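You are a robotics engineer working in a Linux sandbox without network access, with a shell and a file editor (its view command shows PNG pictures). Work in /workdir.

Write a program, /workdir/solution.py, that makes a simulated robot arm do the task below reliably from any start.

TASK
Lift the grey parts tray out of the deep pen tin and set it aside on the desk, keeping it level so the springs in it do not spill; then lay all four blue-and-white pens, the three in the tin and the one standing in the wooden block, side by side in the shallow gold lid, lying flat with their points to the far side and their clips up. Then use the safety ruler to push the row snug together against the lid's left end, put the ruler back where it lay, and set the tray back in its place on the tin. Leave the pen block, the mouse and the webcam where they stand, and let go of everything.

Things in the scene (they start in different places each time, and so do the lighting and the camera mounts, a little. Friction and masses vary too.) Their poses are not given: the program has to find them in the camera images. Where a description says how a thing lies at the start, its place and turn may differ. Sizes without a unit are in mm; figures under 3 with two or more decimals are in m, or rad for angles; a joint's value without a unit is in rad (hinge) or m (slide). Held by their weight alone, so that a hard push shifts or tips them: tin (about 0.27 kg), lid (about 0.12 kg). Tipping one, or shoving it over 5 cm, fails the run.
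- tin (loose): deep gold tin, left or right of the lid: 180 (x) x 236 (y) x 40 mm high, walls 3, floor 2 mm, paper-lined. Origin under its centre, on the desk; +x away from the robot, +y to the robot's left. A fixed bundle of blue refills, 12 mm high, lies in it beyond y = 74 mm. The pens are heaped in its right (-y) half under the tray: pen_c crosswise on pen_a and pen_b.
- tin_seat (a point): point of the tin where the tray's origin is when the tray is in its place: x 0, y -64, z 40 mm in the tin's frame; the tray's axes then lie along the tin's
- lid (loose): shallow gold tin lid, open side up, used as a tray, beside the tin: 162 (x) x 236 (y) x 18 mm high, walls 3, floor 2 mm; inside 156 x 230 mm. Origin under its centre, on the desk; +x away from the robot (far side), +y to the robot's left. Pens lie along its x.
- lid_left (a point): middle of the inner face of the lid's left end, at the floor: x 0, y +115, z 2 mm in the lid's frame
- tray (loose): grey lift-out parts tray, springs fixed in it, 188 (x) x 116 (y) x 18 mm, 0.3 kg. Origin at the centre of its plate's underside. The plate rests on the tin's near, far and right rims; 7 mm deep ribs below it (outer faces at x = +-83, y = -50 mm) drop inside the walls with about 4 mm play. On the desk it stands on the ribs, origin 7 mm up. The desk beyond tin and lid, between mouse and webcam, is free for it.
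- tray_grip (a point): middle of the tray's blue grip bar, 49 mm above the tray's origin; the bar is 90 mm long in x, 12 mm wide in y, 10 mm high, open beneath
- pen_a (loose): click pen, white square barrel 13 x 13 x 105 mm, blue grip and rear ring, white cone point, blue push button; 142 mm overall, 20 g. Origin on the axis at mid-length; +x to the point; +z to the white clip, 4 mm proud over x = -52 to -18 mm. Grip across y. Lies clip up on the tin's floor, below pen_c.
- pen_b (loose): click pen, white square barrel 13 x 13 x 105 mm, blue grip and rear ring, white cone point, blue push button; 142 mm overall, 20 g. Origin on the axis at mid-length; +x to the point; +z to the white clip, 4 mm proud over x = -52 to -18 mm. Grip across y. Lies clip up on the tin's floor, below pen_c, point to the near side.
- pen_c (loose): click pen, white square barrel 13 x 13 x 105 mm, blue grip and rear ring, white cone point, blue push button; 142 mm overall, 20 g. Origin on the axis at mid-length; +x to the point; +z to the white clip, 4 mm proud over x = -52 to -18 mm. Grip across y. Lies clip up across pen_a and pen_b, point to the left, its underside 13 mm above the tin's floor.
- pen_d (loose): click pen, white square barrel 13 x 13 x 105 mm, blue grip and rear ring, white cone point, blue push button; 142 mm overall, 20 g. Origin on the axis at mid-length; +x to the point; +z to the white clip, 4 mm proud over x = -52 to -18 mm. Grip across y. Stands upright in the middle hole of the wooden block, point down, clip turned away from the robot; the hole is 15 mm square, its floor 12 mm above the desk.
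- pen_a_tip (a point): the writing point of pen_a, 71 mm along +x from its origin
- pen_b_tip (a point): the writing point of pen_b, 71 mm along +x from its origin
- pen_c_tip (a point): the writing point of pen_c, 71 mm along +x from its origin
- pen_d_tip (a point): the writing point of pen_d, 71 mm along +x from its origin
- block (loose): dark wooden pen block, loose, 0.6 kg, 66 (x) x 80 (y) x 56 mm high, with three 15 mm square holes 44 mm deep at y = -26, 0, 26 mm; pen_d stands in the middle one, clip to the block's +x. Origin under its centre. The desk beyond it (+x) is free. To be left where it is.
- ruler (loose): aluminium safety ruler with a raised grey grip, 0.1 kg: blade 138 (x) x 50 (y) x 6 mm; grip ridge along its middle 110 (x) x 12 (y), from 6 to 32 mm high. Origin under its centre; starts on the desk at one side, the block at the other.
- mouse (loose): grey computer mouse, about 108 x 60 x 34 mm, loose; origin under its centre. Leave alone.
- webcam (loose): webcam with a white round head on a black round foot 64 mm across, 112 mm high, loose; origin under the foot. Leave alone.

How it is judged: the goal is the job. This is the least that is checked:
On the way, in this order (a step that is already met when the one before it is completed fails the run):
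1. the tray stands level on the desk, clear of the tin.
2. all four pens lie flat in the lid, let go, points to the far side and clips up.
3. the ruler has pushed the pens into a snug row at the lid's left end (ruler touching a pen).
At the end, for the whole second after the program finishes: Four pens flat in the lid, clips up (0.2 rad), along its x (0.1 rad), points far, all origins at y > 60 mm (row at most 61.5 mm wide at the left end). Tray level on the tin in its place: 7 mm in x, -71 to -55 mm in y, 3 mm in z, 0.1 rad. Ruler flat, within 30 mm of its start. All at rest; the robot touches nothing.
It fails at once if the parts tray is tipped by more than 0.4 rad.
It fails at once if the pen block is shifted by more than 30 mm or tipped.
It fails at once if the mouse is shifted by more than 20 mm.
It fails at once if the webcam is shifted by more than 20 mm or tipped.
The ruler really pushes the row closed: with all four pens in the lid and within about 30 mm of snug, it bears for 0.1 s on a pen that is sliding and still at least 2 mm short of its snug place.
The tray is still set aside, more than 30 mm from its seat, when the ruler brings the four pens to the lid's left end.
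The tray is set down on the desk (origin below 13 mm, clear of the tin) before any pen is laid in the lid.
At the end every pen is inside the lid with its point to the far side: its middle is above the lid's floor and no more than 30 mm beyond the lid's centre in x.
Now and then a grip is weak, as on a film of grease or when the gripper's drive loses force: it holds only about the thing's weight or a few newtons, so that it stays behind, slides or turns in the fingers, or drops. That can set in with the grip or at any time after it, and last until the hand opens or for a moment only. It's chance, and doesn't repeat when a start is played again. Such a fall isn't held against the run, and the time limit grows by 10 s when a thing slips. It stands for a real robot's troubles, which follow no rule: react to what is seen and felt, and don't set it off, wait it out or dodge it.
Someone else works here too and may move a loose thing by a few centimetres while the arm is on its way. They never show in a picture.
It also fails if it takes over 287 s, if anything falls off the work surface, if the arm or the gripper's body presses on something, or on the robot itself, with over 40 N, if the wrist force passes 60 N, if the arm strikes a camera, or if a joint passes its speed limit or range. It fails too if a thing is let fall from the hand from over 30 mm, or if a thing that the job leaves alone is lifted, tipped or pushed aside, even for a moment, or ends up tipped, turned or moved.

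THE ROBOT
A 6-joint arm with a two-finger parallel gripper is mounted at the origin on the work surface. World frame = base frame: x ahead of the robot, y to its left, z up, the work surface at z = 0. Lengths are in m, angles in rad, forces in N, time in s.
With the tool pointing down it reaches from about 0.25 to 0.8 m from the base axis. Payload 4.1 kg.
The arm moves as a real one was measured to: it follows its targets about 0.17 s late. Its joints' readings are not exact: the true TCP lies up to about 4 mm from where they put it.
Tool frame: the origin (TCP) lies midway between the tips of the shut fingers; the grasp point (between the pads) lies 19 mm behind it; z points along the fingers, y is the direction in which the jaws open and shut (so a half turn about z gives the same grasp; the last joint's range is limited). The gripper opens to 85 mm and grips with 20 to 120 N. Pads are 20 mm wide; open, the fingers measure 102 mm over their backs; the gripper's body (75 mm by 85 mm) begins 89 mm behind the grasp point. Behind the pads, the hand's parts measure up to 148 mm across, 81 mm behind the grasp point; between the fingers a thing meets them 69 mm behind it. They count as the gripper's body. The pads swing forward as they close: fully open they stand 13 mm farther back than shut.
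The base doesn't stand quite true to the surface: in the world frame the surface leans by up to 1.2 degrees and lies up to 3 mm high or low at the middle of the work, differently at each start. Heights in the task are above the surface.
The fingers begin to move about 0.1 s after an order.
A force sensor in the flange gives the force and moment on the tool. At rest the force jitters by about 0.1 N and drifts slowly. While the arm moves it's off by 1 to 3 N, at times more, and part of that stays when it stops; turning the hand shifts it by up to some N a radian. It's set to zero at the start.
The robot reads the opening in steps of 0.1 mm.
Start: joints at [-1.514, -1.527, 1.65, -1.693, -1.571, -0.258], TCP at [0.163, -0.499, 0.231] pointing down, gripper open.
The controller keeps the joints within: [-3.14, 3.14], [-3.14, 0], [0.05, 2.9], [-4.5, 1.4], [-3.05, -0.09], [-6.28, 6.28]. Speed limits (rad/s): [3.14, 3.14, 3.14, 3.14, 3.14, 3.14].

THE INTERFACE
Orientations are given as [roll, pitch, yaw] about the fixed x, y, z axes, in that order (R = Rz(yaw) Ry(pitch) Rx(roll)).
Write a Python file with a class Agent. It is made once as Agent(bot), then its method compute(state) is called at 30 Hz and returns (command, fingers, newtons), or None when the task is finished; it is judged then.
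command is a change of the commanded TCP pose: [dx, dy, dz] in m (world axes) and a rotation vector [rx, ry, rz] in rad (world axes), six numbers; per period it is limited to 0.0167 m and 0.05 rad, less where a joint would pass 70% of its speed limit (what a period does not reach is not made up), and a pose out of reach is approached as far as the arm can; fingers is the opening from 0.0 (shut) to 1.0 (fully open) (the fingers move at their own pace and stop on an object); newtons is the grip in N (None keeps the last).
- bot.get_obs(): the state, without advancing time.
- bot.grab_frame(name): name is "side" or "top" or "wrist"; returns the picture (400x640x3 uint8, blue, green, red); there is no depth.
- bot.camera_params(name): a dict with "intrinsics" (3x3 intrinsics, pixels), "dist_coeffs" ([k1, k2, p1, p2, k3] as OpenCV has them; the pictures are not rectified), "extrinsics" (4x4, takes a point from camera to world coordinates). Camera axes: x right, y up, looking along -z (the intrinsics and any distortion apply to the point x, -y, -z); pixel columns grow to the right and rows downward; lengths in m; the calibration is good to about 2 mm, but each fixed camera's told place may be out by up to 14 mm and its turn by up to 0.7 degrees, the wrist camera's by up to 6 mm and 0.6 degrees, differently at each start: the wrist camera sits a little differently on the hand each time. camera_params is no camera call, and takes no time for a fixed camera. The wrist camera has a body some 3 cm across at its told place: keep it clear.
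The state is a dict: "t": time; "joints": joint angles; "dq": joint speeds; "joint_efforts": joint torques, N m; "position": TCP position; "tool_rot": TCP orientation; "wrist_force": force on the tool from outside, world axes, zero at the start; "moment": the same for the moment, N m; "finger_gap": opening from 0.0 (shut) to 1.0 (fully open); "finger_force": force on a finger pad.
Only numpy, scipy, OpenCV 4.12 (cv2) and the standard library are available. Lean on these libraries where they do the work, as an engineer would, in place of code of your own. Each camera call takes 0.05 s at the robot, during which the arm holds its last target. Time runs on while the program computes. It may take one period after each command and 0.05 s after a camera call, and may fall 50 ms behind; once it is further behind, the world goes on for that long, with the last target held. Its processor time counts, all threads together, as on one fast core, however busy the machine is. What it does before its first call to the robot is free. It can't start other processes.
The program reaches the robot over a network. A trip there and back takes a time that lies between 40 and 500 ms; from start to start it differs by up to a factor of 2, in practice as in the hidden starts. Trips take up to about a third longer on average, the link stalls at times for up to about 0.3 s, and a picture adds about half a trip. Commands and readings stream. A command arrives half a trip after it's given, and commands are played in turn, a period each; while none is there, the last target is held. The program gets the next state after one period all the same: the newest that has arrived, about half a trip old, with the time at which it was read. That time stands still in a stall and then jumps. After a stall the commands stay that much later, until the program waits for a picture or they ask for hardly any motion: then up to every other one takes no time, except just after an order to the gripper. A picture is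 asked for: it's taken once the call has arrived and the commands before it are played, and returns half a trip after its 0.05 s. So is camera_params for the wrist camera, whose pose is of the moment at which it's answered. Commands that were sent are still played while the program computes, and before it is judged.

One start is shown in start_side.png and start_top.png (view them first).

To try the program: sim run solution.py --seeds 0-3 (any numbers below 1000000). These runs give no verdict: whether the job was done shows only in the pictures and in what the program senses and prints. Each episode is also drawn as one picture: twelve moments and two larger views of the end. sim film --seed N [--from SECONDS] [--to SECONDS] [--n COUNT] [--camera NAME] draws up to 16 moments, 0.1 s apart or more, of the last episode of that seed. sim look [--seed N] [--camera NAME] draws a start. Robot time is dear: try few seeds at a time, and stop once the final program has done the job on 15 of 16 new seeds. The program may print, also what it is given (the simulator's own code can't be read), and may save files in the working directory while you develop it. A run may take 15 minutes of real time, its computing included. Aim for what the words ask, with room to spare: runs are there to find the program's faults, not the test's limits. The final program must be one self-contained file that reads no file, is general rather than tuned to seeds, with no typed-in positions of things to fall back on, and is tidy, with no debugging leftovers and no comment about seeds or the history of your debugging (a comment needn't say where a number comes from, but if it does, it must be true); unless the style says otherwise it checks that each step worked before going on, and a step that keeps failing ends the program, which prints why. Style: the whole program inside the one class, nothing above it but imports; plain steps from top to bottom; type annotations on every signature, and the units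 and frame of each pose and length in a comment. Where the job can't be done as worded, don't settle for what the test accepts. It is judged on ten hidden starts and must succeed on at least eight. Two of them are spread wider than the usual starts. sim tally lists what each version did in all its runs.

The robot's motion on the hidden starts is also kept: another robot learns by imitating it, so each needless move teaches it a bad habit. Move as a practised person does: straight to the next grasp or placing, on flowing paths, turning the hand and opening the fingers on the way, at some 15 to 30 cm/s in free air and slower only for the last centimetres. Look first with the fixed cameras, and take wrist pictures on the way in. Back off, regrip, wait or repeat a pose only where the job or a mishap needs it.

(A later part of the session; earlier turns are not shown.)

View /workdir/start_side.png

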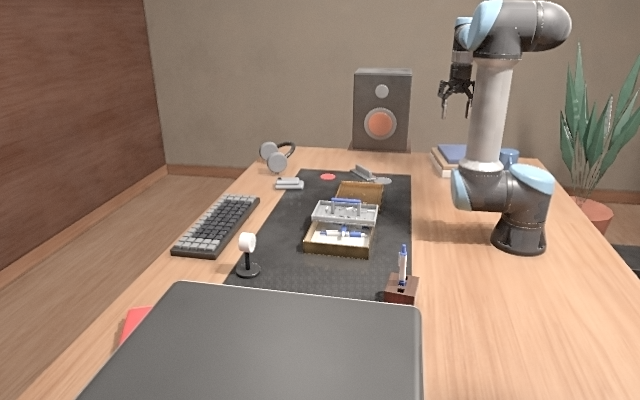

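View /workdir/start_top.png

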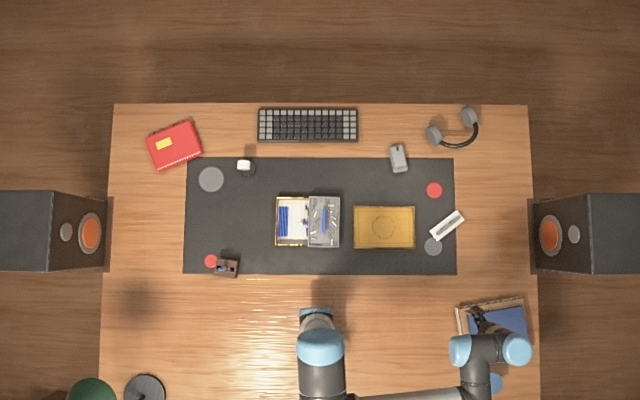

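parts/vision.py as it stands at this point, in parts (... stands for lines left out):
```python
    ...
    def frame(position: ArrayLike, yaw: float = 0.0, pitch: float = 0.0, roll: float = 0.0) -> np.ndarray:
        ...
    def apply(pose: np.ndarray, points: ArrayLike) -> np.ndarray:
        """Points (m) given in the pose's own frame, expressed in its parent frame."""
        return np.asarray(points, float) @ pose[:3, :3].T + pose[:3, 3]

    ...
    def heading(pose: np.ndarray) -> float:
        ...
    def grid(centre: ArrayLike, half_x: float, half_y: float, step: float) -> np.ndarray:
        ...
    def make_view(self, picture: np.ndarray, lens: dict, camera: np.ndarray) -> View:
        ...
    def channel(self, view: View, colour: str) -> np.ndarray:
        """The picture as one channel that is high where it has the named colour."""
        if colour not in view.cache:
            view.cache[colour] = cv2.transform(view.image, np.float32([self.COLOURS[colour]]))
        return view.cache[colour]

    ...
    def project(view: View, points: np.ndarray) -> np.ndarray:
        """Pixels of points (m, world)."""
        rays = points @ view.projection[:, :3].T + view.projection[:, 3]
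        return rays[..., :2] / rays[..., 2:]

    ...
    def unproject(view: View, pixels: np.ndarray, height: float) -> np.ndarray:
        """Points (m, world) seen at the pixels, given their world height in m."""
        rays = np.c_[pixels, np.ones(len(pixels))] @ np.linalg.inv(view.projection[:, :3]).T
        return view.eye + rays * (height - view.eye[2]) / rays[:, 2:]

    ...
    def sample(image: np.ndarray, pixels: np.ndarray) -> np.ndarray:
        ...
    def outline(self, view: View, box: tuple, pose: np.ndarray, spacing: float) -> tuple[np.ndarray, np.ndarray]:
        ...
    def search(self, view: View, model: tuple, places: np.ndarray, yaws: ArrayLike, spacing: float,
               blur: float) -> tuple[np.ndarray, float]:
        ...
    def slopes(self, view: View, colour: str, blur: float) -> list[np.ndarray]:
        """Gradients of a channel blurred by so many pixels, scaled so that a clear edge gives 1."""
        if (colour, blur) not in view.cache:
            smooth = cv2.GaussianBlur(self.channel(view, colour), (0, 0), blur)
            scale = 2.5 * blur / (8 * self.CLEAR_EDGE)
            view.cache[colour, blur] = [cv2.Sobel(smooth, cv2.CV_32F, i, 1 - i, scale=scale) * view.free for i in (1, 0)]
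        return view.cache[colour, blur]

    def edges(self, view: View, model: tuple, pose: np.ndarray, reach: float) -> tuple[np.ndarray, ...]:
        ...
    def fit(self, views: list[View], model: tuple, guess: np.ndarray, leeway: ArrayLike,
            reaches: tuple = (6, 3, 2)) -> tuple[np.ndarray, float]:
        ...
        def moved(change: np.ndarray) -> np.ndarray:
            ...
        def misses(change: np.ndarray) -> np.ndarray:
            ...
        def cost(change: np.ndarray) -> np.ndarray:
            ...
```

```bash
cd /workdir; cat > solution.py <<'E'
from collections import deque
from collections.abc import Callable, Generator, Sequence
from itertools import product
from typing import Any, NamedTuple

import cv2
import numpy as np
from numpy.typing import ArrayLike
from scipy.ndimage import convolve1d
from scipy.optimize import least_squares
from scipy.spatial import cKDTree
from scipy.spatial.transform import Rotation


class Agent:
    """Sets the tray aside, lays four pens in the lid, closes the row with the ruler and puts both back.

    Poses are 4x4 matrices in m, in the world frame unless a comment names another; angles are in rad.
    The hand frame has its origin at the TCP, z back along the fingers and x towards the wrist camera,
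    so a hand that points straight down has a level pose. Steps are generators of one command per period.
    """

    Steps = Generator[tuple, None, Any]

    class Mishap(Exception):
        """A step went wrong and may be tried again."""

    class Failure(Exception):
        """The job cannot be finished."""

    class View(NamedTuple):
        image: np.ndarray       # undistorted BGR
        projection: np.ndarray  # 3x4, world (m) to pixels
        eye: np.ndarray         # camera position, m, world
        free: np.ndarray        # 1 where neither the hand nor the border hides the scene
        cache: dict             # colour channels and their gradients

    # Weights of blue, green and red that bring out a colour; edges in "any" may have either sign.
    COLOURS = {"gold": (-1, 1.5, -0.5), "blue": (1, -0.5, -0.5), "pale": (1.4, 0, -0.6), "red": (0, -1, 1),
               "cool": (0.7, 0, -1), "dark": (-0.3, -0.3, -0.4), "any": (0.2, 0.3, 0.5)}
    CLEAR_EDGE = 30.0  # grey levels

    # What the cameras look for: boxes of (colour, centre, size), in mm in the thing's own frame.
    LID = (("gold", (0, 0, 9), (162, 236, 18)),)
    TIN = (("gold", (0, 0, 20), (180, 236, 40)),)
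    COVERED_TIN = (("blue", (0, -64, 89), (90, 12, 10)), ("blue", (0, 92, 8), (120, 34, 12)))
    BAR = (("blue", (0, 0, 49), (89.5, 12, 8)),)
    TRAY = BAR + (("any", (0, 0, 9), (188, 116, 18)),)
    RULER = (("pale", (0, 0, 3), (138, 50, 6)),)
    RIDGE = (("any", (0, 0, 19), (110, 12, 26)),)
    BLOCK = (("any", (0, 0, 56), (66, 80, 0)), ("dark", (0, 26, 56), (15, 15, 0)), ("dark", (0, -26, 56), (15, 15, 0)))
    WEBCAM = (("pale", (0, 0, 92), (34, 42, 20)),)
    PEN = (("blue", (36, 0, 0), (33.5, 12.6, 10)), ("blue", (-62.5, 0, 0), (17, 6, 3)))
    STRIPE = (("blue", (-2.5, 0, 6.5), (30, 2.8, 0)),)
    OPEN_PADS = (("cool", (0, 45.75, 27), (20, 6.5, 28)), ("cool", (0, -45.75, 27), (20, 6.5, 28)))

    # Room that things take: half length, half width and height, m, in their own frames.
    BULK = {"tin": (0.09, 0.118, 0.04), "lid": (0.081, 0.118, 0.018), "tray": (0.094, 0.058, 0.054),
            "ruler": (0.069, 0.025, 0.032), "block": (0.033, 0.04, 0.056), "webcam": (0.035, 0.035, 0.112),
            "upright pen": (0.012, 0.01, 0.154)}

    PERIOD = 1 / 30                                  # s
    FAST, BRISK, SLOW, CREEP = 0.28, 0.15, 0.04, 0.007  # m/s
    TURN_RATE = 1.35                                 # rad/s
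    HOVER = 0.07                                     # m, TCP above its goal for a wrist picture
    FLIP = np.diag([1.0, -1.0, -1.0, 1.0])           # tool to hand frame, and told to OpenCV camera axes
    PEN_RISE = 0.0085                                # m, a lying pen's axis above the tin's or lid's origin

    def __init__(self, bot: Any) -> None:
        self.bot = bot
        self.state: dict = {}
        self.forces: deque = deque(maxlen=12)      # latest wrist forces, N, world
        self.target = np.zeros(6)                  # commanded hand pose: x, y, z (m, world), yaw, pitch, roll
        self.opening, self.newtons = 0.085, 40.0   # ordered jaw gap (m) and grip (N)
        self.held_gap: float | None = None         # m, jaw gap on the thing carried
        self.lens: dict = {}
        self.mount = np.eye(4)                     # wrist camera in the hand frame
        self.things: dict[str, np.ndarray] = {}    # last known pose of each thing
        self.levels: dict[str, np.ndarray] = {}    # measured points of the desk, m, world
        self.clutter = np.zeros((0, 3))            # points where the top camera saw no bare desk, m, world
        self.loose_pens: list[np.ndarray] = []     # poses of lying pens still to be fetched
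        self.ruler_home: np.ndarray | None = None
        self.steps = self.job()

    def compute(self, state: dict) -> tuple | None:
        self.state = state
        self.forces.append(np.asarray(state["wrist_force"]))
        try:
            return next(self.steps, None)
        except self.Failure as reason:
            print(f"Stopped at {state['t']:.1f} s: {reason}")
            return None

    # ------------------------------------------------------------------ the job

    def job(self) -> Steps:
        self.target = self.to_vector(self.hand())
        self.survey()
        self.calibrate_wrist_camera()
        yield from self.attempt("setting the tray aside", self.set_tray_aside)
        for _ in range(3):
            yield from self.lay_all_pens()
            if (yield from self.attempt("closing the row", self.close_row)):
                break
        else:
            raise self.Failure("the pens keep getting out of line under the ruler")
        yield from self.attempt("putting the tray back", self.put_tray_back)

    def attempt(self, name: str, step: Callable[[], Steps], tries: int = 4) -> Steps:
        """Run a step, and after a mishap run it afresh from what the cameras then show."""
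        for _ in range(tries):
            try:
                return (yield from step())
            except self.Mishap as mishap:
                print(f"{self.state['t']:.1f} s, {name}: {mishap}")
        raise self.Failure(f"{name} failed {tries} times")

    def survey(self) -> None:
        """Find everything roughly in the top camera's picture."""
        lens = self.bot.camera_params("top")
        view = self.make_view(self.bot.grab_frame("top"), lens, np.asarray(lens["extrinsics"]) @ self.FLIP)
        desk = self.grid((0.55, 0, 0), 0.35, 0.7, 0.005)  # m, world: the arm's whole working area

        def tint(colour: str, offsets: ArrayLike) -> np.ndarray:
            """A colour's strength at offsets (m, world) from every place on the desk."""
            return self.sample(self.channel(view, colour), self.project(view, desk + np.array(offsets)[:, None]))

        def find(name: str, model: tuple, likely: np.ndarray, yaws: np.ndarray, spacing: float) -> None:
            for other, pose in self.things.items():
                likely = likely & (self.distance(other, pose, desk) > 0.02)
            matches = self.search(view, model, desk[likely], [self.frame((0, 0, 0), yaw) for yaw in yaws], spacing, 1.0)
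            if not matches or matches[0][1] < 0.25:
                raise self.Failure(f"the top camera does not show the {name}")
            self.things[name] = matches[0][0]

        square = np.arange(-0.48, 0.49, 0.06)
        ring = [(0.022 * x, 0.026 * y, 0.056) for x, y in product((-1, 1), repeat=2)]
        button = [(0.005 * x, 0.005 * y, 0.145) for x, y in product((-1, 0, 1), repeat=2)]
        find("lid", self.LID, tint("gold", ring).min(axis=0) > 25, square, 0.05)
        refills = [(x, 0.092, 0.01) for x in (-0.03, 0, 0.03)]
        find("tin", self.COVERED_TIN, tint("blue", refills).max(axis=0) > 25, square, 0.03)
        self.things["tray"] = self.things["tin"] @ self.frame((0, -0.064, 0.04))
        brown = (np.median(tint("red", ring), axis=0) > 6) & (tint("blue", button).max(axis=0) > 8)
        find("block", self.BLOCK, brown, np.arange(-0.9, 0.91, 0.1), 0.022)
        self.things["upright pen"] = self.things["block"]
        middle = (self.things["tin"][:3, 3] + self.things["lid"][:3, 3]) / 2
        other_side = (desk[:, 1] - middle[1]) * np.sign(self.things["block"][1, 3] - middle[1]) < -0.1
        grey = np.abs(tint("red", [(0, 0, 0.02)])[0]) < 18
        find("ruler", self.RULER + self.RIDGE, grey & other_side & (np.hypot(*desk.T[:2]) < 0.8),
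             np.arange(-np.pi / 2, np.pi / 2, 0.1), 0.035)
        white = tint("pale", [(0, 0, 0.1)])[0] > 90
        find("webcam", self.WEBCAM, white & (desk[:, 0] > middle[0]), np.arange(0, np.pi, 0.4), 0.015)

        # The mat is the one large patch that is not wood; whatever else is not wood, or has edges, is clutter.
        blue, _, red = cv2.split(view.image)
        not_wood = np.uint8(red - blue < 0.25 * red)
        mat = cv2.morphologyEx(cv2.morphologyEx(not_wood, cv2.MORPH_CLOSE, np.ones((9, 9))), cv2.MORPH_OPEN, np.ones((45, 45)))
        off_mat = cv2.morphologyEx(not_wood & (1 - cv2.dilate(mat, np.ones((5, 5)))), cv2.MORPH_OPEN, np.ones((5, 5)))
        on_mat = cv2.erode(mat, np.ones((9, 9))) & (np.hypot(*self.slopes(view, "any", 1.0)) > 0.9)
        taken = self.sample(np.float32(off_mat | on_mat), self.project(view, desk[None]))[0] > 0.5
        self.clutter = desk[taken & (self.distance("tin", self.things["tin"], desk) > 0.025)]

    def calibrate_wrist_camera(self) -> None:
        """Correct the wrist camera's told mount by where the open finger pads appear in its picture."""
        self.lens = self.bot.camera_params("wrist")
        told = np.linalg.inv(self.hand()) @ np.asarray(self.lens["extrinsics"]) @ self.FLIP
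        view = self.make_view(self.bot.grab_frame("wrist"), self.lens, told)
        shifts = np.vstack([self.grid((0, 0, z), 0.01, 0.01, 0.0007) for z in np.arange(-0.009, 0.01, 0.003)])
        rough, _ = self.search(view, self.OPEN_PADS, shifts, [np.eye(4)], 0.003, 1.0)[0]
        seen, agreement = self.fit([view], self.OPEN_PADS, rough, (0.004, 0.004, 0.004, 0.001, 0.001, 0.003), (4, 2, 2))
        if agreement < 0.25:
            raise self.Failure("the wrist camera does not show the finger pads")
        self.mount = np.linalg.inv(seen) @ told

    # ------------------------------------------------------------------ the tray

    def set_tray_aside(self) -> Steps:
        tin_from_above = self.things["tin"]
        view = yield from self.approach_tray()
        if self.tray_is_aside():
            return
        spot = self.free_spot(self.things["tin"][:3, 3] - tin_from_above[:3, 3])
        grip = yield from self.grasp_tray()
        yield from self.travel(self.raised(spot, 0.05) @ np.linalg.inv(grip), self.clear_of_tin(0.05), load="tray")
        grip = self.seen_in_hand((yield from self.look()), "tray", self.BAR, grip)
        if not (yield from self.set_down(spot @ np.linalg.inv(grip), 0.005, 0.008)):
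            print("the tray was lowered fully without the desk being felt")
        self.things["tray"] = self.level(self.hand() @ grip)
        self.levels["tray"] = self.apply(self.things["tray"], (0, 0, -0.007))
        yield from self.release(0.036)

    def put_tray_back(self) -> Steps:
        yield from self.approach_tray()
        grip = yield from self.grasp_tray()
        seat = self.frame((0, -0.0615, 0.04))  # m, tin frame: the seat, with the right rib just clear of the wall
        yield from self.travel(self.raised(self.things["tin"] @ seat, 0.035) @ np.linalg.inv(grip),
                               self.clear_of_tin(0.05), load="tray")
        view = yield from self.look()
        grip = self.seen_in_hand(view, "tray", self.BAR, grip)
        self.hide(view, self.hand() @ grip, self.TRAY[1:])
        view = yield from self.make_sure(view, self.find_covered_tin)
        goal = self.level(self.things["tin"] @ seat)
        yield from self.set_down(goal @ np.linalg.inv(grip), 0.009, 0.004)
        self.things["tray"] = self.level(self.hand() @ grip)
        yield from self.release(0.036)
        yield from self.approach_tray()
        placed = np.linalg.inv(self.things["tin"]) @ self.things["tray"]
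        x, y, z = placed[:3, 3] - (0, -0.063, 0.04)
        if abs(x) > 0.0055 or abs(y) > 0.006 or abs(z) > 0.004 or abs(self.heading(placed)) > 0.07:
            raise self.Mishap("the tray is not in its seat")

    def approach_tray(self) -> Steps:
        """Stop above the tray's bar and measure the tray, and the tin if it is underneath."""
        yield from self.travel(self.level(self.things["tray"]) @ self.frame((-0.03, 0, 0.11)), opening=0.036)
        view = yield from self.look()
        self.locate(view, "tray", self.BAR, self.TRAY, (0.005, 0.005, 0.005, 0.01, 0.01, 0.05), 0.07)
        if self.distance("tin", self.things["tin"], self.things["tray"][:3, 3]) < 0.03:
            self.hide(view, self.things["tray"], self.TRAY[1:])
            self.find_covered_tin(view)
        return view

    def find_covered_tin(self, view: View) -> None:
        self.locate(view, "tin", self.TIN + self.COVERED_TIN[1:], self.TIN, (0.005, 0.005, 0.005, 0.004, 0.004, 0.05), 0.07)

    def tray_is_aside(self) -> bool:
        return False

    def grasp_tray(self) -> Steps:
        """Grip the bar; returns the tray's pose in the hand frame."""
        hand = self.level(self.things["tray"] @ self.frame((0, 0, 0.049))) @ self.frame((0, 0, -0.017))
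        yield from self.grasp(hand, 60, 0.03)
        return self.frame((0, 0, -0.032))

    def clear_of_tin(self, below: float) -> float:
        """World height (m) of the TCP at which a load that hangs so far (m) below it clears the tin."""
        return self.things["tin"][2, 3] + 0.055 + below

    def free_spot(self, drift: np.ndarray) -> np.ndarray:
        """Pose for the tray on bare desk near the tin.

        drift (m, world) is how far the tin stands from where the top camera saw it. Either that camera is
        off or the tin was moved, so the clutter is avoided both as seen and shifted along.
        """
        tray, lid = self.level(self.things["tray"]), self.things["lid"]
        spots = self.apply(tray, self.grid((0, 0, 0), 0.36, 0.24, 0.012))
        reach = np.hypot(*spots.T[:2])
        spots = spots[(reach > 0.28) & (reach < 0.76) & (spots[:, 0] > 0.2)]
        rim = self.grid((0, 0, 0), 0.094, 0.058, 0.0232) @ tray[:3, :3].T
        footprints = spots[:, None] + rim
        behind_lid = self.apply(lid, self.grid((-0.22, 0, 0), 0.14, 0.06, 0.02))  # room for the tilted hand
        taken = np.vstack([self.clutter, self.clutter + drift, behind_lid])[:, :2]
        room = cKDTree(taken).query(footprints[..., :2], distance_upper_bound=0.06)[0].min(axis=1)
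        room = np.minimum(room, 2 * self.distance("tin", self.things["tin"], footprints).min(axis=1))
        for name in ("lid", "ruler", "block", "webcam"):
            room = np.minimum(room, self.distance(name, self.things[name], footprints).min(axis=1))
        for name, share in product(("upright pen", "webcam"), (0.25, 0.5, 0.75)):
            passing = footprints + share * (tray[:3, 3] - spots[:, None])
            room = np.minimum(room, 0.01 + self.distance(name, self.things[name], passing).min(axis=1))
        best = np.argmax(np.minimum(room, 0.05) - 0.1 * np.linalg.norm(spots - tray[:3, 3], axis=1))
        if room[best] < 0.008:
            raise self.Failure("there is no room for the tray on the desk")
        return self.frame((*spots[best, :2], self.desk_height(spots[best]) + 0.007), self.heading(tray))

    # ------------------------------------------------------------------ the pens

    def lay_all_pens(self) -> Steps:
        """Bring pens to the lid until a picture shows four lying properly."""
        if "upright pen" in self.things:
            self.loose_pens = [self.things["tin"] @ self.frame((0, -0.045, 0.02), np.pi / 2)]
        for _ in range(14):
            try:
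                if self.loose_pens:
                    yield from self.move_lying_pen()
                elif "upright pen" in self.things:
                    yield from self.move_upright_pen()
                elif (yield from self.inspect_lid()):
                    return
            except self.Mishap as mishap:
                print(f"{self.state['t']:.1f} s, laying the pens: {mishap}")
        raise self.Failure("the four pens could not be laid in the lid")

    def move_lying_pen(self) -> Steps:
        pen = self.loose_pens.pop(0)
        for _ in range(3):
            yield from self.travel(self.level(pen) @ self.frame((-0.015, 0, self.HOVER - 0.005)), opening=0.024)
            view = yield from self.look()
            expected, pen = pen, self.choose_pen(view, pen)
            offset = np.linalg.inv(self.level(expected)) @ pen
            if np.hypot(*offset[:2, 3]) < 0.045 and abs(self.heading(offset)) < 0.6:
                break
        grip = self.pen_grip(0.0)
        self.loose_pens.insert(0, pen)
        yield from self.grasp(pen @ np.linalg.inv(grip), 25, 0.02)
        yield from self.lay_pen(grip, 0.0, self.clear_of_tin(0.01))

    def choose_pen(self, view: View, expected: np.ndarray) -> np.ndarray:
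        """The pen to take next from around an expected pose; the others there are noted for later."""
        for name, model in (("tin", self.TIN), ("lid", self.LID)):
            if self.distance(name, self.things[name], expected[:3, 3]) < 0.01:
                self.locate(view, name, model, model, (0.005, 0.005, 0.005, 0.01, 0.01, 0.05), 0.06)
        pens = [pen for pen in self.find_pens(view, expected[2, 3]) if not self.is_laid(view, pen)]
        if not pens:
            raise self.Mishap("no loose pen is to be seen here")
        pens.sort(key=lambda pen: np.linalg.norm(pen[:2, 3] - expected[:2, 3]) + 0.03 * abs(self.heading(np.linalg.inv(expected) @ pen))
                  - (pen[2, 3] - self.floor_under(pen) > 0.013))
        rest = sorted(pens[1:], key=lambda pen: abs(self.heading(pen)))
        self.loose_pens = rest + [old for old in self.loose_pens
                                  if all(np.linalg.norm(old[:2, 3] - pen[:2, 3]) > 0.025 for pen in pens)]
        pen = self.level(pens[0])
        floor = self.floor_under(pen)
        pen[2, 3] = floor + 0.0065 + (0.013 if pen[2, 3] - floor > 0.013 else 0)
        return self.fit([view], self.PEN, pen, (0.003, 0.003, 0, 0, 0, 0.03), (3, 2))[0]

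    def floor_under(self, pen: np.ndarray) -> float:
        """World height (m) of the tin's floor, the lid's floor or the desk, whichever is under the pen."""
        for name in ("tin", "lid"):
            if self.distance(name, self.things[name], pen[:3, 3]) == 0:
                x, y, _ = self.apply(np.linalg.inv(self.things[name]), pen[:3, 3])
                return self.apply(self.things[name], (x, y, 0.002))[2]
        return self.desk_height(pen[:3, 3])

    def move_upright_pen(self) -> Steps:
        lean, _, _ = self.plan_upright_pen()
        above = self.level(self.things["block"]) @ self.frame((0.03, 0, 0.175))
        leans = [a for a in np.arange(np.pi / 2 - lean, 0, -0.05) if self.reachable(above @ self.frame((0, 0, 0), 0, a))]
        yield from self.travel(above @ self.frame((0, 0, 0), 0, max(leans, default=0)), opening=0.03)
        view = yield from self.look()
        self.locate(view, "block", self.BLOCK, self.BLOCK, (0.005, 0.005, 0.005, 0.005, 0.005, 0.08), 0.07)
        block = self.things["upright pen"] = self.level(self.things["block"])
        pen = block @ self.frame((0, 0, 0.083), 0, np.pi / 2)
        lean, heading, droop = self.plan_upright_pen()
        grip = self.pen_grip(lean)
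        hand = pen @ np.linalg.inv(grip)
        yield from self.grasp(hand, 25, 0.035, block[:3, :3] @ (0.45, 0, 0.9))
        self.loose_pens.insert(0, self.level(block @ self.frame((0, 0, 0.007))))
        del self.things["upright pen"]
        yield from self.lay_pen(grip, heading, hand[2, 3] + 0.07, droop)

    def pen_grip(self, lean: float) -> np.ndarray:
        """Pose in the hand frame of a pen gripped in the middle by a hand that leans back so far (rad) along it."""
        corner = 0.0105 * np.sin(lean)  # m, how much lower than the TCP the leaning pads reach
        return np.linalg.inv(self.frame((0.005 * np.sin(lean), 0, corner - 0.0042), 0, -lean))

    def plan_upright_pen(self) -> tuple[float, float, float]:
        """Share the upright pen's quarter turn between the grasp and the laying, so that the arm reaches both.

        Returns the hand's lean on the pen, and the pen's heading and droop (lid frame) as it is laid, in rad.
        If the arm cannot lay it straight, it goes into the lid's free half aslant and is gripped again from above.
        """
        lifted = self.level(self.things["block"]) @ self.frame((0.005, 0, 0.155), 0, np.pi / 2)
        leans = sorted(np.radians(np.arange(20, 81, 4)), key=lambda lean: abs(lean - 0.7))
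        for droop, heading, lean in product((0, 0.15, 0.3), (0, 0.85, -0.85), leans):
            from_pen = np.linalg.inv(self.pen_grip(lean))
            laying = self.place_in_lid(-0.048 if heading else 0.008, heading, droop) @ from_pen
            if self.reachable(lifted @ from_pen) and self.reachable(laying) and self.has_room(laying):
                return lean, heading, droop
        raise self.Failure("the arm cannot reach both the upright pen and the lid")

    def place_in_lid(self, y: float, heading: float = 0.0, droop: float = 0.0) -> np.ndarray:
        """Pose of a pen about to be let go at y (m, lid frame), 1.5 mm above the floor."""
        rise = self.PEN_RISE + 0.0015 + max(0.0, 0.071 * np.sin(droop) - 0.005)
        return self.level(self.things["lid"] @ self.frame((0, y, rise))) @ self.frame((0, 0, 0), heading, droop)

    def lay_pen(self, grip: np.ndarray, heading: float, lift: float, droop: float = 0.0) -> Steps:
        """Carry the gripped pen (the first loose one) to the lid, rising to lift (m, world) first, and lay it down."""
        y = -0.048 if heading else self.free_y
        lean = np.arcsin(grip[2, 0] * -1)
        hover = self.frame((-0.015 - 0.03 * np.sin(lean), 0, self.HOVER - 0.005))
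        yield from self.travel(self.place_in_lid(y) @ hover @ self.frame((0, 0, 0), heading, droop) @ np.linalg.inv(grip), lift, load="pen")
        view = yield from self.look()
        grip = self.seen_in_hand(view, "pen", self.PEN + self.STRIPE, grip)
        self.hide(view, self.hand() @ grip, (("", (0, 0, 0), (146, 18, 18)),))
        self.locate(view, "lid", self.LID, self.LID, (0.005, 0.005, 0.005, 0.01, 0.01, 0.05), 0.08)
        if not heading:
            y = self.free_place(view, 0.04 if lean > 0.3 else 0.092)
        pen = self.place_in_lid(y, heading, droop)
        hand = pen @ np.linalg.inv(grip)
        yield from self.move([(self.raised(hand, 0.028), self.BRISK), (self.raised(hand, 0.006), self.BRISK), (hand, self.SLOW)])
        self.loose_pens.pop(0)
        if heading:
            self.loose_pens.insert(0, self.place_in_lid(y, heading))
        else:
            self.free_y = y - 0.028
        yield from self.release(0.02)

    free_y = 0.092

    def free_place(self, view: View, leftmost: float) -> float:
        """The first y (m, lid frame) from leftmost on where a pen and the fingers fit beside the pens there."""
        lid = self.things["lid"]
        rows, columns = np.nonzero(cv2.erode(self.blue_mask(view), np.ones((3, 3))))
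        blue = self.apply(np.linalg.inv(lid), self.unproject(view, np.c_[columns, rows], lid[2, 3] + self.PEN_RISE))
        taken = blue[(np.abs(blue[:, 0]) < 0.08) & (np.abs(blue[:, 1]) < 0.117), 1]
        for y in np.arange(leftmost, -0.092, -0.001):
            if np.sum(np.abs(taken - y) < 0.022) < 10:
                return float(y)
        raise self.Failure("there is no room left in the lid for the pen")

    def inspect_lid(self) -> Steps:
        """True if four pens lie properly in the lid; otherwise the stray ones are noted."""
        yield from self.travel(self.level(self.things["lid"]) @ self.frame((-0.055, 0.01, 0.125)), opening=0.03)
        view = yield from self.look()
        self.locate(view, "lid", self.LID, self.LID, (0.005, 0.005, 0.005, 0.01, 0.01, 0.05), 0.06)
        pens = self.find_pens(view, self.things["lid"][2, 3] + self.PEN_RISE)
        self.loose_pens = [pen for pen in pens if not self.is_laid(view, pen)]
        self.row = [self.apply(np.linalg.inv(self.things["lid"]), pen[:3, 3])[1] for pen in pens if self.is_laid(view, pen)]
        return len(self.row) == 4

    def is_laid(self, view: View, pen: np.ndarray) -> bool:
        """Whether a pen lies on the lid's floor with its point to the far side and its clip up."""
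        placed = np.linalg.inv(self.things["lid"]) @ pen
        x, y, z = placed[:3, 3]
        return (abs(x) < 0.012 and -0.04 < y < 0.115 and z < self.PEN_RISE + 0.008 and abs(self.heading(placed)) < 0.25
                and self.shows_stripe(view, pen))

    def shows_stripe(self, view: View, pen: np.ndarray) -> bool:
        """Whether the blue stripe in front of the clip is seen on the pose's +z face."""
        line = np.linspace((-0.014, 0, 0.0065), (0.009, 0, 0.0065), 12)  # m, pen frame
        lines = line + np.array([(0, y, 0) for y in (-0.001, 0, 0.001)])[:, None]
        blue = self.sample(self.channel(view, "blue"), self.project(view, self.apply(pen, lines)))
        return bool(np.median(blue.max(axis=0)) > 15)

    def blue_mask(self, view: View) -> np.ndarray:
        return np.uint8(self.channel(view, "blue") > 0.2 * self.channel(view, "any") + 8) & view.free

    def find_pens(self, view: View, height: float) -> list[np.ndarray]:
        """Poses of the pens whose blue grips are in view, lying at about a world height (m)."""
        pixel = (view.eye[2] - height) / self.lens["intrinsics"][0][0]  # m
        depth = cv2.distanceTransform(cv2.morphologyEx(self.blue_mask(view), cv2.MORPH_CLOSE, np.ones((3, 3))), cv2.DIST_L2, 3)
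        count, labels = cv2.connectedComponents(np.uint8(depth * pixel > 0.004))
        model = tuple((colour, (x - 36, y, z), size) for colour, (x, y, z), size in self.PEN + self.STRIPE)
        pens = []
        for label in range(1, count):
            rows, columns = np.nonzero(labels == label)
            cores = self.unproject(view, np.c_[columns, rows], height)
            _, (length, width), angle = cv2.minAreaRect(np.float32(cores[:, :2] * 1000))  # mm, degrees
            if width > length:
                length, width, angle = width, length, angle + 90
            if not 12 < length < 68:
                continue
            single = length < 33 and width < 11
            yaws = (np.radians(angle) + np.add.outer((0, np.pi), np.arange(-0.15, 0.16, 0.05)).ravel() if single
                    else np.arange(0, 2 * np.pi, 0.06))
            turns = [self.frame((0, 0, 0), yaw) for yaw in yaws]
            for rough, score in self.search(view, model, cores[::2], turns, 0.008, 1.5, 1 if single else 4):
                pen, agreement = self.fit([view], self.PEN + self.STRIPE, rough @ self.frame((-0.036, 0, 0)),
                                          (0.004, 0.003, 0.01, 0, 0, 0.05), (6, 3, 2))
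                if score > 0.3 and agreement > 0.35:
                    pens.append(pen)
        return pens

    # ------------------------------------------------------------------ the ruler

    def close_row(self) -> Steps:
        """Fetch the ruler, push the pens together and put it back; True if the row was seen snug."""
        ruler = self.level(self.things["ruler"])
        yield from self.travel(ruler @ self.frame((-0.025, 0, 0.1)), opening=0.03)
        self.locate((yield from self.look()), "ruler", self.RULER, self.RULER, (0.005, 0.005, 0.005, 0.005, 0.005, 0.08), 0.07)
        ruler = self.level(self.things["ruler"])
        if self.ruler_home is None:
            self.ruler_home = ruler
        grip = self.frame((0, 0, -0.014))
        yield from self.grasp(ruler @ np.linalg.inv(grip), 50, 0.025)

        def in_lid(edge: float, rise: float) -> np.ndarray:
            """Hand pose with the ruler's left edge at y = edge and its underside at rise over the floor (m, lid frame)."""
            return self.level(self.things["lid"] @ self.frame((0, edge - 0.025, 0.002 + rise))) @ np.linalg.inv(grip)

        start = min(self.row) - 0.015
        yield from self.travel(in_lid(start, 0.06), self.clear_of_tin(0.014), load="ruler")
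        snug = False
        for _ in range(3):
            view = yield from self.look()
            grip = self.seen_in_hand(view, "ruler", self.RULER, grip)
            self.hide(view, self.hand() @ grip, self.RULER)
            self.locate(view, "lid", self.LID, self.LID, (0.005, 0.005, 0.003, 0.01, 0.01, 0.05), 0.07)
            pens = self.find_pens(view, self.things["lid"][2, 3] + self.PEN_RISE)
            self.row = [self.apply(np.linalg.inv(self.things["lid"]), pen[:3, 3])[1] for pen in pens if self.is_laid(view, pen)]
            snug = len(self.row) == 4 and min(self.row) > 0.0665
            if snug or len(self.row) < 4:
                break
            start, end = min(self.row) - 0.015, 0.115 - 4 * 0.013 + 0.001
            yield from self.move([(in_lid(start, 0.03), self.BRISK), (in_lid(start, 0.01), self.BRISK), (in_lid(start, 0.003), self.SLOW),
                                  (in_lid(end - 0.01, 0.003), 0.06), (in_lid(end, 0.003), 0.025)])
            yield from self.move([(in_lid(end - 0.005, 0.004), self.SLOW), (in_lid(end - 0.022, 0.06), self.BRISK)])
        home = self.ruler_home @ np.linalg.inv(grip)
        yield from self.travel(self.raised(home, 0.045), self.clear_of_tin(0.014), load="ruler")
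        grip = self.seen_in_hand((yield from self.look()), "ruler", self.RULER, grip)
        yield from self.set_down(self.ruler_home @ np.linalg.inv(grip), 0.003, 0.004)
        self.things["ruler"] = self.ruler_home
        yield from self.release(0.036)
        return snug

    # ------------------------------------------------------------------ moving and gripping

    def hand(self) -> np.ndarray:
        """The hand's pose as the robot last reported it."""
        roll, pitch, yaw = self.state["tool_rot"]
        return self.frame(self.state["position"], yaw, pitch, roll) @ self.FLIP

    def gap(self) -> float:
        """The jaws' reported gap, m."""
        return 0.085 * self.state["finger_gap"]

    def to_vector(self, pose: np.ndarray) -> np.ndarray:
        """x, y, z (m, world), yaw, pitch, roll of a hand pose, the yaw taken the short way from the present one."""
        yaw, pitch, roll = Rotation.from_matrix(pose[:3, :3]).as_euler("ZYX")
        yaw = min((y for y in yaw + 2 * np.pi * np.arange(-1, 2) if abs(y) < 4.2), key=lambda y: abs(y - self.target[3]))
        return np.r_[pose[:3, 3], yaw, pitch, roll]

    def commanded(self) -> np.ndarray:
        return self.frame(self.target[:3], *self.target[3:])

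    def step_to(self, vector: np.ndarray) -> Steps:
        """One period's command towards a hand pose vector; notices a load that has left the fingers."""
        turn = Rotation.from_euler("ZYX", vector[3:]) * Rotation.from_euler("ZYX", self.target[3:]).inv()
        command = np.r_[vector[:3] - self.target[:3], turn.as_rotvec()]
        self.target = vector
        yield command, self.opening / 0.085, self.newtons

    def move(self, legs: Sequence[tuple[np.ndarray, float]], touch: bool = False, opening: float | None = None) -> Steps:
        """Flow through hand poses, each with its speed (m/s), rounding the corners.

        With touch, stop on contact from below and return True. opening (m) is ordered once the first pose is passed.
        """
        knots, times = [self.target], [0.0]
        for pose, speed in legs:
            knots.append(self.to_vector(pose))
            change = knots[-1] - knots[-2]
            times.append(times[-1] + max(np.linalg.norm(change[:3]) / speed, np.linalg.norm(change[3:]) / self.TURN_RATE, 1e-3))
        window = np.hanning(15)
        clock = np.arange(-5 * self.PERIOD, times[-1] + 7 * self.PERIOD, self.PERIOD)
        path = np.stack([np.interp(clock, times, column) for column in np.array(knots).T], axis=1)
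        resting = np.median(self.forces, axis=0)
        for moment, vector in zip(clock, convolve1d(path, window / window.sum(), axis=0, mode="nearest")):
            if opening is not None and moment > times[1] * (len(legs) > 1):
                self.opening = opening
            yield from self.step_to(vector)
            if touch and self.forces[-1][2] - resting[2] > 5:
                yield from self.back_to(self.hand())
                return True
            if np.linalg.norm(self.forces[-1] - self.forces[0]) > 18:
                yield from self.back_to(self.raised(self.hand(), 0.002))
                raise self.Mishap("the hand met something")
            if self.held_gap is not None and self.gap() < self.held_gap - 0.005:
                self.held_gap = None
                raise self.Mishap("the load slipped out of the fingers")
        return False

    def back_to(self, pose: np.ndarray) -> Steps:
        """Take back the commands that have run ahead of a hand pose."""
        goal = self.to_vector(pose)
        change = goal - self.target
        count = int(max(np.linalg.norm(change[:3]) / 0.012, np.linalg.norm(change[3:]) / 0.045)) + 1
        for vector in np.linspace(self.target, goal, count + 1)[1:]:
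            yield from self.step_to(vector)

    def travel(self, goal: np.ndarray, lift: float | None = None, load: str | None = None, opening: float | None = None) -> Steps:
        """Rise to lift (m, world; by default clear of what is near) and go to a hand pose, passing over what is in the way."""
        start = self.commanded()
        radius, hang = {None: (0.04, 0.0), "pen": (0.078, 0.01), "ruler": (0.08, 0.015), "tray": (0.0, 0.04)}[load]  # m
        shares = np.linspace(0, 1, 41)
        line = start[:3, 3] + shares[:, None] * (goal[:3, 3] - start[:3, 3])
        needed = np.zeros(len(shares))
        for name, pose in self.things.items():
            if name != load:
                near = self.distance(name, pose, line) < radius + 0.01
                needed[near] = np.maximum(needed[near], pose[2, 3] + self.BULK[name][2] + hang + 0.018)
        rise = max(start[2, 3], needed[0], lift or 0)
        legs = [(self.raised(start, rise - start[2, 3]), self.BRISK)] if rise > start[2, 3] + 0.002 else []
        blocked = np.nonzero(needed > rise + shares * (goal[2, 3] - rise) + 0.005)[0]
        if len(blocked):
            first, last = self.target, self.to_vector(goal)
            for share in shares[np.clip([blocked[0] - 1, blocked[-1] + 1], 0, 40)]:
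                via = first + share * (last - first)
                legs.append((self.frame((*via[:2], max(needed[blocked].max(), rise + share * (goal[2, 3] - rise))), *via[3:]), self.FAST))
        yield from self.move(legs + [(goal, self.FAST)], opening=opening)

    def grasp(self, hand: np.ndarray, newtons: float, run_in: float, way: ArrayLike = (0, 0, 1)) -> Steps:
        """Come to a hand pose along a way (world) that is straight for the last run_in (m), and grip a pen, bar or ridge."""
        legs = [(self.frame(np.multiply(way, back)) @ hand, self.BRISK) for back in (run_in + 0.012, 0.008)]
        yield from self.move(legs + [(hand, self.SLOW)])
        self.opening, self.newtons = 0.0, newtons
        for _ in range(45):
            yield from self.step_to(self.target)
            if self.state["finger_force"] > 0.7 * newtons or self.gap() < 0.003:
                break
        if not 0.006 < self.gap() < 0.019:
            raise self.Mishap(f"the fingers closed to {1000 * self.gap():.0f} mm")
        self.held_gap = self.gap()

    def set_down(self, hand: np.ndarray, above: float, below: float) -> Steps:
        """Lower the load, feeling for support from above to below (m) a hand pose; True if it was felt."""
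        return (yield from self.move([(self.raised(hand, above + 0.012), self.BRISK), (self.raised(hand, above), self.SLOW),
                                      (self.raised(hand, -below), self.CREEP)], touch=True))

    def release(self, opening: float) -> Steps:
        """Open the jaws to a gap (m) and wait until they have let go."""
        self.held_gap, self.opening = None, opening
        for _ in range(45):
            yield from self.step_to(self.target)
            if self.gap() > 0.016:
                break

    def reachable(self, hand: np.ndarray) -> bool:
        """Whether the arm takes a hand pose well inside its reach and joint ranges and clear of its own base."""
        upper_arm, forearm, shoulder, offset, wrist, tool = 0.425, 0.3922, 0.1625, 0.1333, 0.0997, 0.308  # m
        centre = self.apply(hand, (0, 0, tool))
        if np.hypot(*centre[:2]) < 0.2:
            return False
        bearing = np.arctan2(centre[1], centre[0]) - np.arcsin(offset / np.hypot(*centre[:2]))
        arm_plane = self.frame((0, 0, 0), bearing)[:3, :3]
        (out, _, height), axis = centre @ arm_plane, hand[:3, 2] @ arm_plane
        bend = np.arctan2(-axis[0], axis[2])
        out, height = out - wrist * np.cos(bend), height - wrist * np.sin(bend)
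        span = np.hypot(out, height - shoulder)
        if out < 0.17 or height < 0.11 or span > 0.795 or abs(axis[1]) > 0.93:
            return False
        slope = np.arccos((span ** 2 + forearm ** 2 - upper_arm ** 2) / (2 * span * forearm)) - np.arctan2(height - shoulder, out)
        return bool(-np.pi / 2 - bend - slope > -4.35)

    def has_room(self, hand: np.ndarray) -> bool:
        """Whether the gripper's body and the wrist clear the desk and the things on it at a hand pose."""
        sections = ((0.015, 0.045, 0.07), (0.02, 0.07, 0.1), (0.038, 0.043, 0.108), (0.04, 0.043, 0.17), (0.06, 0.06, 0.3))  # m, hand frame
        points = self.apply(hand, [(i * x, j * y, z) for x, y, z in sections for i, j in product((-1, 0, 1), repeat=2)])
        return bool(points[:, 2].min() > self.desk_height(hand[:3, 3]) + 0.02) and not any(
            np.any((self.distance(name, pose, points) < 0.02) & (points[:, 2] < pose[2, 3] + self.BULK[name][2] + 0.008))
            for name, pose in self.things.items())

    # ------------------------------------------------------------------ looking

    def look(self) -> Steps:
        """Let the arm arrive and take a wrist picture, with the hand masked out."""
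        for _ in range(40):
            lag = self.to_vector(self.hand()) - self.target
            if np.linalg.norm(lag[:3]) < 0.002 and np.linalg.norm(lag[3:]) < 0.008:
                break
            yield from self.step_to(self.target)
        picture = self.bot.grab_frame("wrist")
        self.state = self.bot.get_obs()
        hand = self.hand()
        self.target = self.to_vector(hand)
        view = self.make_view(picture, self.lens, hand @ self.mount)
        inner = 500 * self.gap()  # mm, hand frame
        for side in (-1, 1):
            self.hide(view, hand, (("", (0, side * (inner + 4.5), 33), (23, 11, 68)), ("", (0, side * (inner + 9), 65), (26, 20, 40)),
                                   ("", (0, side * (inner + 22), 85), (30, 44, 36)), ("", (-20, side * 40, 105), (56, 80, 34))))
        return view

    def hide(self, view: View, pose: np.ndarray, model: tuple) -> None:
        """Mask the part of a view that a model covers at a pose."""
        for _, centre, size in model:
            corners = (np.array(centre) + np.array(list(product((-0.5, 0.5), repeat=3))) * size) / 1000
            cv2.fillConvexPoly(view.free, cv2.convexHull(np.int32(self.project(view, self.apply(pose, corners)))), 0)
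        view.cache.clear()

    def make_sure(self, view: View, finder: Callable) -> Steps:
        finder(view)
        return view
        yield

    def locate(self, view: View, name: str, rough_model: tuple, model: tuple, leeway: tuple, radius: float) -> None:
        """Measure a thing that is within radius (m) of its last known pose."""
        last = self.things[name]
        turns = [self.frame((0, 0, 0), self.heading(last) + turn) for turn in np.arange(-0.3, 0.31, 0.05)]
        spacing = max(rough_model[0][2]) / 7000
        rough, _ = self.search(view, rough_model, self.grid(last[:3, 3], radius, radius, 0.0035), turns, spacing, 3.0)[0]
        pose, agreement = self.fit([view], model, rough, leeway, (8, 4, 2))
        if agreement < 0.45:
            raise self.Mishap(f"the {name} is not where it was expected")
        self.things[name] = pose
        if name != "tray":
            self.levels[name] = pose[:3, 3]

    def seen_in_hand(self, view: View, name: str, model: tuple, grip: np.ndarray) -> np.ndarray:
        """The load's pose in the hand frame, measured from where it was last known to be."""
        hand = self.hand()
        pose, agreement = self.fit([view], model, hand @ grip, (0.005, 0.001, 0, 0, 0, 0.005), (10, 4, 2))
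        self.fit([view], model, hand @ grip, (0.005, 0.001, 0.005, 0, 0.05, 0.005), (10, 4, 2))
        return np.linalg.inv(hand) @ pose

    def desk_height(self, point: np.ndarray) -> float:
        """World height (m) of the desk under a point, from a plane through the heights measured so far."""
        if not self.levels:
            return 0.0
        known = np.array(list(self.levels.values()))
        middle = known.mean(axis=0)
        spread = known - middle
        slope = np.linalg.solve(spread[:, :2].T @ spread[:, :2] + 0.01 * np.eye(2), spread[:, :2].T @ spread[:, 2])
        return float(middle[2] + (point[:2] - middle[:2]) @ slope)

    # ------------------------------------------------------------------ pictures and model fitting

    def make_view(self, picture: np.ndarray, lens: dict, camera: np.ndarray) -> View:
        """Undistort a picture; camera is its pose (x right, y down, z ahead)."""
        matrix = np.asarray(lens["intrinsics"], float)
        image = cv2.undistort(picture, matrix, np.asarray(lens["dist_coeffs"], float)).astype(np.float32)
        free = np.zeros(picture.shape[:2], np.uint8)
        free[6:-6, 6:-6] = 1
        return self.View(image, matrix @ np.linalg.inv(camera)[:3], camera[:3, 3], free, {})

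    def channel(self, view: View, colour: str) -> np.ndarray:
        """The picture as one channel that is high where it has the named colour."""
        if colour not in view.cache:
            view.cache[colour] = cv2.transform(view.image, np.float32([self.COLOURS[colour]]))
        return view.cache[colour]

    def slopes(self, view: View, colour: str, blur: float) -> list[np.ndarray]:
        """Gradients of a channel blurred by so many pixels, scaled so that a clear edge gives 1."""
        if (colour, blur) not in view.cache:
            channel = self.channel(view, colour)
            if colour in ("gold", "blue"):  # a hue counts the same in light and shade
                channel = channel * 160 / (self.channel(view, "any") + 30)
            smooth = cv2.GaussianBlur(channel, (0, 0), blur)
            scale = 2.5 * blur / (8 * self.CLEAR_EDGE)
            view.cache[colour, blur] = [cv2.Sobel(smooth, cv2.CV_32F, i, 1 - i, scale=scale) * view.free for i in (1, 0)]
        return view.cache[colour, blur]

    @staticmethod
    def project(view: View, points: np.ndarray) -> np.ndarray:
        """Pixels of points (m, world)."""
        rays = points @ view.projection[:, :3].T + view.projection[:, 3]
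        return rays[..., :2] / rays[..., 2:]

    @staticmethod
    def unproject(view: View, pixels: np.ndarray, height: float) -> np.ndarray:
        """Points (m, world) seen at the pixels, given their world height in m."""
        rays = np.c_[pixels, np.ones(len(pixels))] @ np.linalg.inv(view.projection[:, :3]).T
        return view.eye + rays * (height - view.eye[2]) / rays[:, 2:]

    @staticmethod
    def sample(image: np.ndarray, pixels: np.ndarray) -> np.ndarray:
        """Interpolated values at rows of pixels; zero outside the picture."""
        pieces = np.array_split(pixels.astype(np.float32), 1 + pixels.shape[1] // 30000, axis=1)  # OpenCV's size limit
        return np.hstack([cv2.remap(image, piece, None, cv2.INTER_LINEAR) for piece in pieces])

    def outline(self, view: View, box: tuple, pose: np.ndarray, spacing: float) -> tuple[np.ndarray, np.ndarray]:
        """Points spacing (m) apart on a box's silhouette (m, the thing's frame), and their outward normals in the picture."""
        centre, half = np.array(box[1]) / 1000, np.array(box[2]) / 2000
        eye = (view.eye - pose[:3, 3]) @ pose[:3, :3] - centre
        points, along = [], []
        for (i, j, k), side_j, side_k in product(((0, 1, 2), (1, 2, 0), (2, 0, 1)), (-1, 1), (-1, 1)):
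            if half[i] > 0 and (side_j * eye[j] > half[j]) != (side_k * eye[k] > half[k]):
                count = max(2, round(2 * half[i] / spacing))
                edge = np.zeros((count, 3))
                edge[:, i] = half[i] * 0.9 * (2 * (np.arange(count) + 0.5) / count - 1)
                edge[:, j], edge[:, k] = side_j * half[j], side_k * half[k]
                points.append(centre + edge)
                along += [i] * count
        points = np.vstack(points)
        pixels = self.project(view, self.apply(pose, points))
        normals = (self.project(view, self.apply(pose, points + 0.001 * np.eye(3)[along])) - pixels)[:, ::-1] * (1, -1)
        outward = pixels - self.project(view, self.apply(pose, centre))
        normals *= np.sign(np.sum(normals * outward, axis=1, keepdims=True))
        return points, normals / (np.linalg.norm(normals, axis=1, keepdims=True) + 1e-9)

    def search(self, view: View, model: tuple, places: np.ndarray, turns: list[np.ndarray], spacing: float, blur: float,
               count: int = 1) -> list[tuple[np.ndarray, float]]:
        """The best distinct poses of a model among places (m, world) and turns, with edge scores from 0 to 1."""
        if not len(places):
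            return []
        shifts = (places @ view.projection[:, :3].T).astype(np.float32)
        scores = np.zeros((len(turns), len(places)), np.float32)
        middle = self.frame(places.mean(axis=0))
        for score, turn in zip(scores, turns):
            total = 0
            for box in model:
                points, normals = self.outline(view, box, middle @ turn, spacing)
                rays = np.float32(points @ turn[:3, :3].T @ view.projection[:, :3].T + view.projection[:, 3])
                u, v, w = (rays[:, i, None] + shifts[:, i] for i in range(3))
                dx, dy = (cv2.remap(slope, u / w, v / w, cv2.INTER_NEAREST) for slope in self.slopes(view, box[0], blur))
                fall = -dx * np.float32(normals[:, :1]) - dy * np.float32(normals[:, 1:])
                score += np.clip(np.abs(fall) if box[0] == "any" else fall, -0.3, 1).sum(axis=0)
                total += len(points)
            score /= total
        matches = []
        for _ in range(count):
            turn, place = np.unravel_index(scores.argmax(), scores.shape)
            matches.append((self.frame(places[place]) @ turns[turn], float(scores[turn, place])))
            offsets = np.abs((places - places[place]) @ turns[turn][:3, :3])
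            scores[:, (offsets[:, 0] < 0.025) & (offsets[:, 1] < 0.01)] = -1
        return matches

    def edges(self, view: View, model: tuple, pose: np.ndarray, reach: float) -> tuple[np.ndarray, ...]:
        """The model's visible outline points (m, its frame), and normal, pixel and strength of an edge within reach (pixels)."""
        steps = np.arange(-reach - 1, reach + 1.1, 0.5)
        found = []
        for box in model:
            points, normals = self.outline(view, box, pose, np.clip(max(box[2]) / 30000, 0.0015, 0.006))
            pixels = self.project(view, self.apply(pose, points))
            lines = pixels[:, None] + steps[:, None] * normals[:, None]
            profile = self.sample(self.channel(view, box[0]), lines)
            fall = profile[:, :-4] - profile[:, 4:]
            fall = np.abs(fall) if box[0] == "any" else fall
            peak = np.argmax(fall[:, 1:-1] * (1 - 0.4 * (steps[3:-3] / reach) ** 2), axis=1) + 1
            before, top, after = (fall[np.arange(len(peak)), peak + i] for i in (-1, 0, 1))
            between = np.clip((after - before) / np.maximum(4 * top - 2 * before - 2 * after, 1e-3), -1, 1)
            edge = pixels + (steps[peak + 2] + 0.5 * between)[:, None] * normals
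            seen = self.sample(view.free, lines).all(axis=1)
            found.append([column[seen] for column in (points, normals, edge, top)])
        return tuple(np.concatenate(column) for column in zip(*found))

    def fit(self, views: list[View], model: tuple, guess: np.ndarray, leeway: ArrayLike, reaches: tuple) -> tuple[np.ndarray, float]:
        """Refine a pose on the model's edges; also returns the share of its visible outline that agrees.

        leeway is how far the guess may be out, in its own frame: x, y, z in m, then turns about them in rad.
        """
        def moved(change: np.ndarray) -> np.ndarray:
            shift = np.asarray(leeway) * change
            step = np.eye(4)
            step[:3, :3], step[:3, 3] = cv2.Rodrigues(shift[3:])[0], shift[:3]
            return guess @ step

        def misses(change: np.ndarray) -> np.ndarray:
            pose = moved(change)
            return np.concatenate([np.sum((self.project(view, self.apply(pose, points)) - pixels) * normals, axis=1)
                                   for view, (points, normals, pixels, _) in zip(views, found)])

        def cost(change: np.ndarray) -> np.ndarray:
            miss = misses(change) / (0.25 * reach)
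            return np.r_[weight * np.sign(miss) * np.sqrt(np.log1p(miss ** 2)), change]

        change = np.zeros(6)
        for reach in reaches:
            found = [self.edges(view, model, moved(change), reach) for view in views]
            weight = np.clip(np.concatenate([edges[3] for edges in found]) / self.CLEAR_EDGE * 2 - 0.3, 0, 1)
            if len(weight) < 20:
                return guess, 0.0
            change = least_squares(cost, change, method="lm", xtol=1e-3, ftol=1e-3, x_scale=1.0).x
        return moved(change), float(np.mean((np.abs(misses(change)) < 1.2) & (weight > 0.3)))

    # ------------------------------------------------------------------ geometry

    @staticmethod
    def frame(position: ArrayLike, yaw: float = 0.0, pitch: float = 0.0, roll: float = 0.0) -> np.ndarray:
        """Pose from a position (m) and Rz(yaw) Ry(pitch) Rx(roll)."""
        pose = np.eye(4)
        pose[:3, :3] = Rotation.from_euler("ZYX", [yaw, pitch, roll]).as_matrix()
        pose[:3, 3] = position
        return pose

    @staticmethod
    def apply(pose: np.ndarray, points: ArrayLike) -> np.ndarray:
        """Points (m) given in the pose's own frame, expressed in its parent frame."""
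        return np.asarray(points, float) @ pose[:3, :3].T + pose[:3, 3]

    @staticmethod
    def heading(pose: np.ndarray) -> float:
        """Direction of the pose's x axis about its parent's z."""
        return float(np.arctan2(pose[1, 0], pose[0, 0]))

    def level(self, pose: np.ndarray) -> np.ndarray:
        """The pose without its tilt."""
        return self.frame(pose[:3, 3], self.heading(pose))

    def raised(self, pose: np.ndarray, height: float) -> np.ndarray:
        """The pose moved up by height (m)."""
        return self.frame((0, 0, height)) @ pose

    @staticmethod
    def grid(centre: ArrayLike, half_x: float, half_y: float, step: float) -> np.ndarray:
        """Level grid of points round a centre, all in m."""
        x, y = np.meshgrid(*(np.linspace(-half, half, round(2 * half / step) + 1) for half in (half_x, half_y)))
        return np.asarray(centre) + np.stack([x.ravel(), y.ravel(), np.zeros(x.size)], axis=1)

    def distance(self, name: str, pose: np.ndarray, points: np.ndarray) -> np.ndarray:
        """Level distance (m) of points (m, world) from a thing at a pose; zero over it."""
        local = self.apply(np.linalg.inv(self.level(pose)), points)[..., :2]
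        return np.linalg.norm(np.maximum(np.abs(local) - self.BULK[name][:2], 0), axis=-1)
E
cat > tt.py <<'E'
import numpy as np,cv2,time,pickle,sys
from solution import Agent
K=np.array([[422.7892,0,318.4114],[0,422.7892,192.9461],[0,0,1]]);D=np.array([-.0699,0,0,0,0])
E=np.array([[-0.013,0.9944,-0.1045,0.4342],[-0.9999,-0.0141,-0.0093,-0.03],[-0.0107,0.1043,0.9945,1.6266],[0,0,0,1]])
class Bot:
    def camera_params(s,n):return dict(intrinsics=K,dist_coeffs=D,extrinsics=E)
    def grab_frame(s,n):return s.im
class A(Agent):
    def search(s,*a,**k):
        r=super().search(*a,**k);s.sc.append(round(r[0][1],2) if r else None);s.v=a[0];return r
out=[];S=range(int(sys.argv[1]),int(sys.argv[2]));plans=[]
for sd in S:
    b=Bot();b.im=cv2.imread(f'top/{sd}.png');a=A(b);a.sc=[];t=time.process_time()
    try:
        a.survey();t1=time.process_time()-t;spot=a.free_spot(np.zeros(3));t2=time.process_time()-t-t1;d=spot[:2,3]-a.things['tray'][:2,3];a.things['tray']=spot
        t=time.process_time();pl=a.plan_upright_pen();plans.append(pl)
        print(sd,a.sc,d.round(2),np.round(pl,2),a.things['block'][:2,3].round(2),round(t1,2),round(t2,2),round(time.process_time()-t,2))
    except a.Failure as e: print(sd,'FAIL',e,a.sc)
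    v=a.v;f=1.4;im=cv2.resize(v.image.astype(np.uint8),None,fx=f,fy=f)
    if len(a.clutter):
      for u in a.project(v,a.clutter):cv2.circle(im,tuple(int(x*f) for x in u),0,(255,0,255))
    for n,p in a.things.items():
        x,y,z=a.BULK[n];q=a.project(v,a.apply(p,[(x,y,0),(x,-y,0),(-x,-y,0),(-x,y,0)]))
        cv2.polylines(im,[np.int32(q*f)],True,(0,255,0) if n!='tray' else (255,255,0))
    im=im[154:454,210:686].copy();cv2.putText(im,str(sd),(5,20),0,.7,(255,255,255),2);out.append(im)
print('aslant',np.mean([p[1]!=0 for p in plans]))
for k in range(len(out)//24):cv2.imwrite(f'm{k}.png',np.vstack([np.hstack(out[24*k+i:24*k+i+4]) for i in range(0,24,4)]))
E
OMP_NUM_THREADS=1 python3 tt.py 0 120
```

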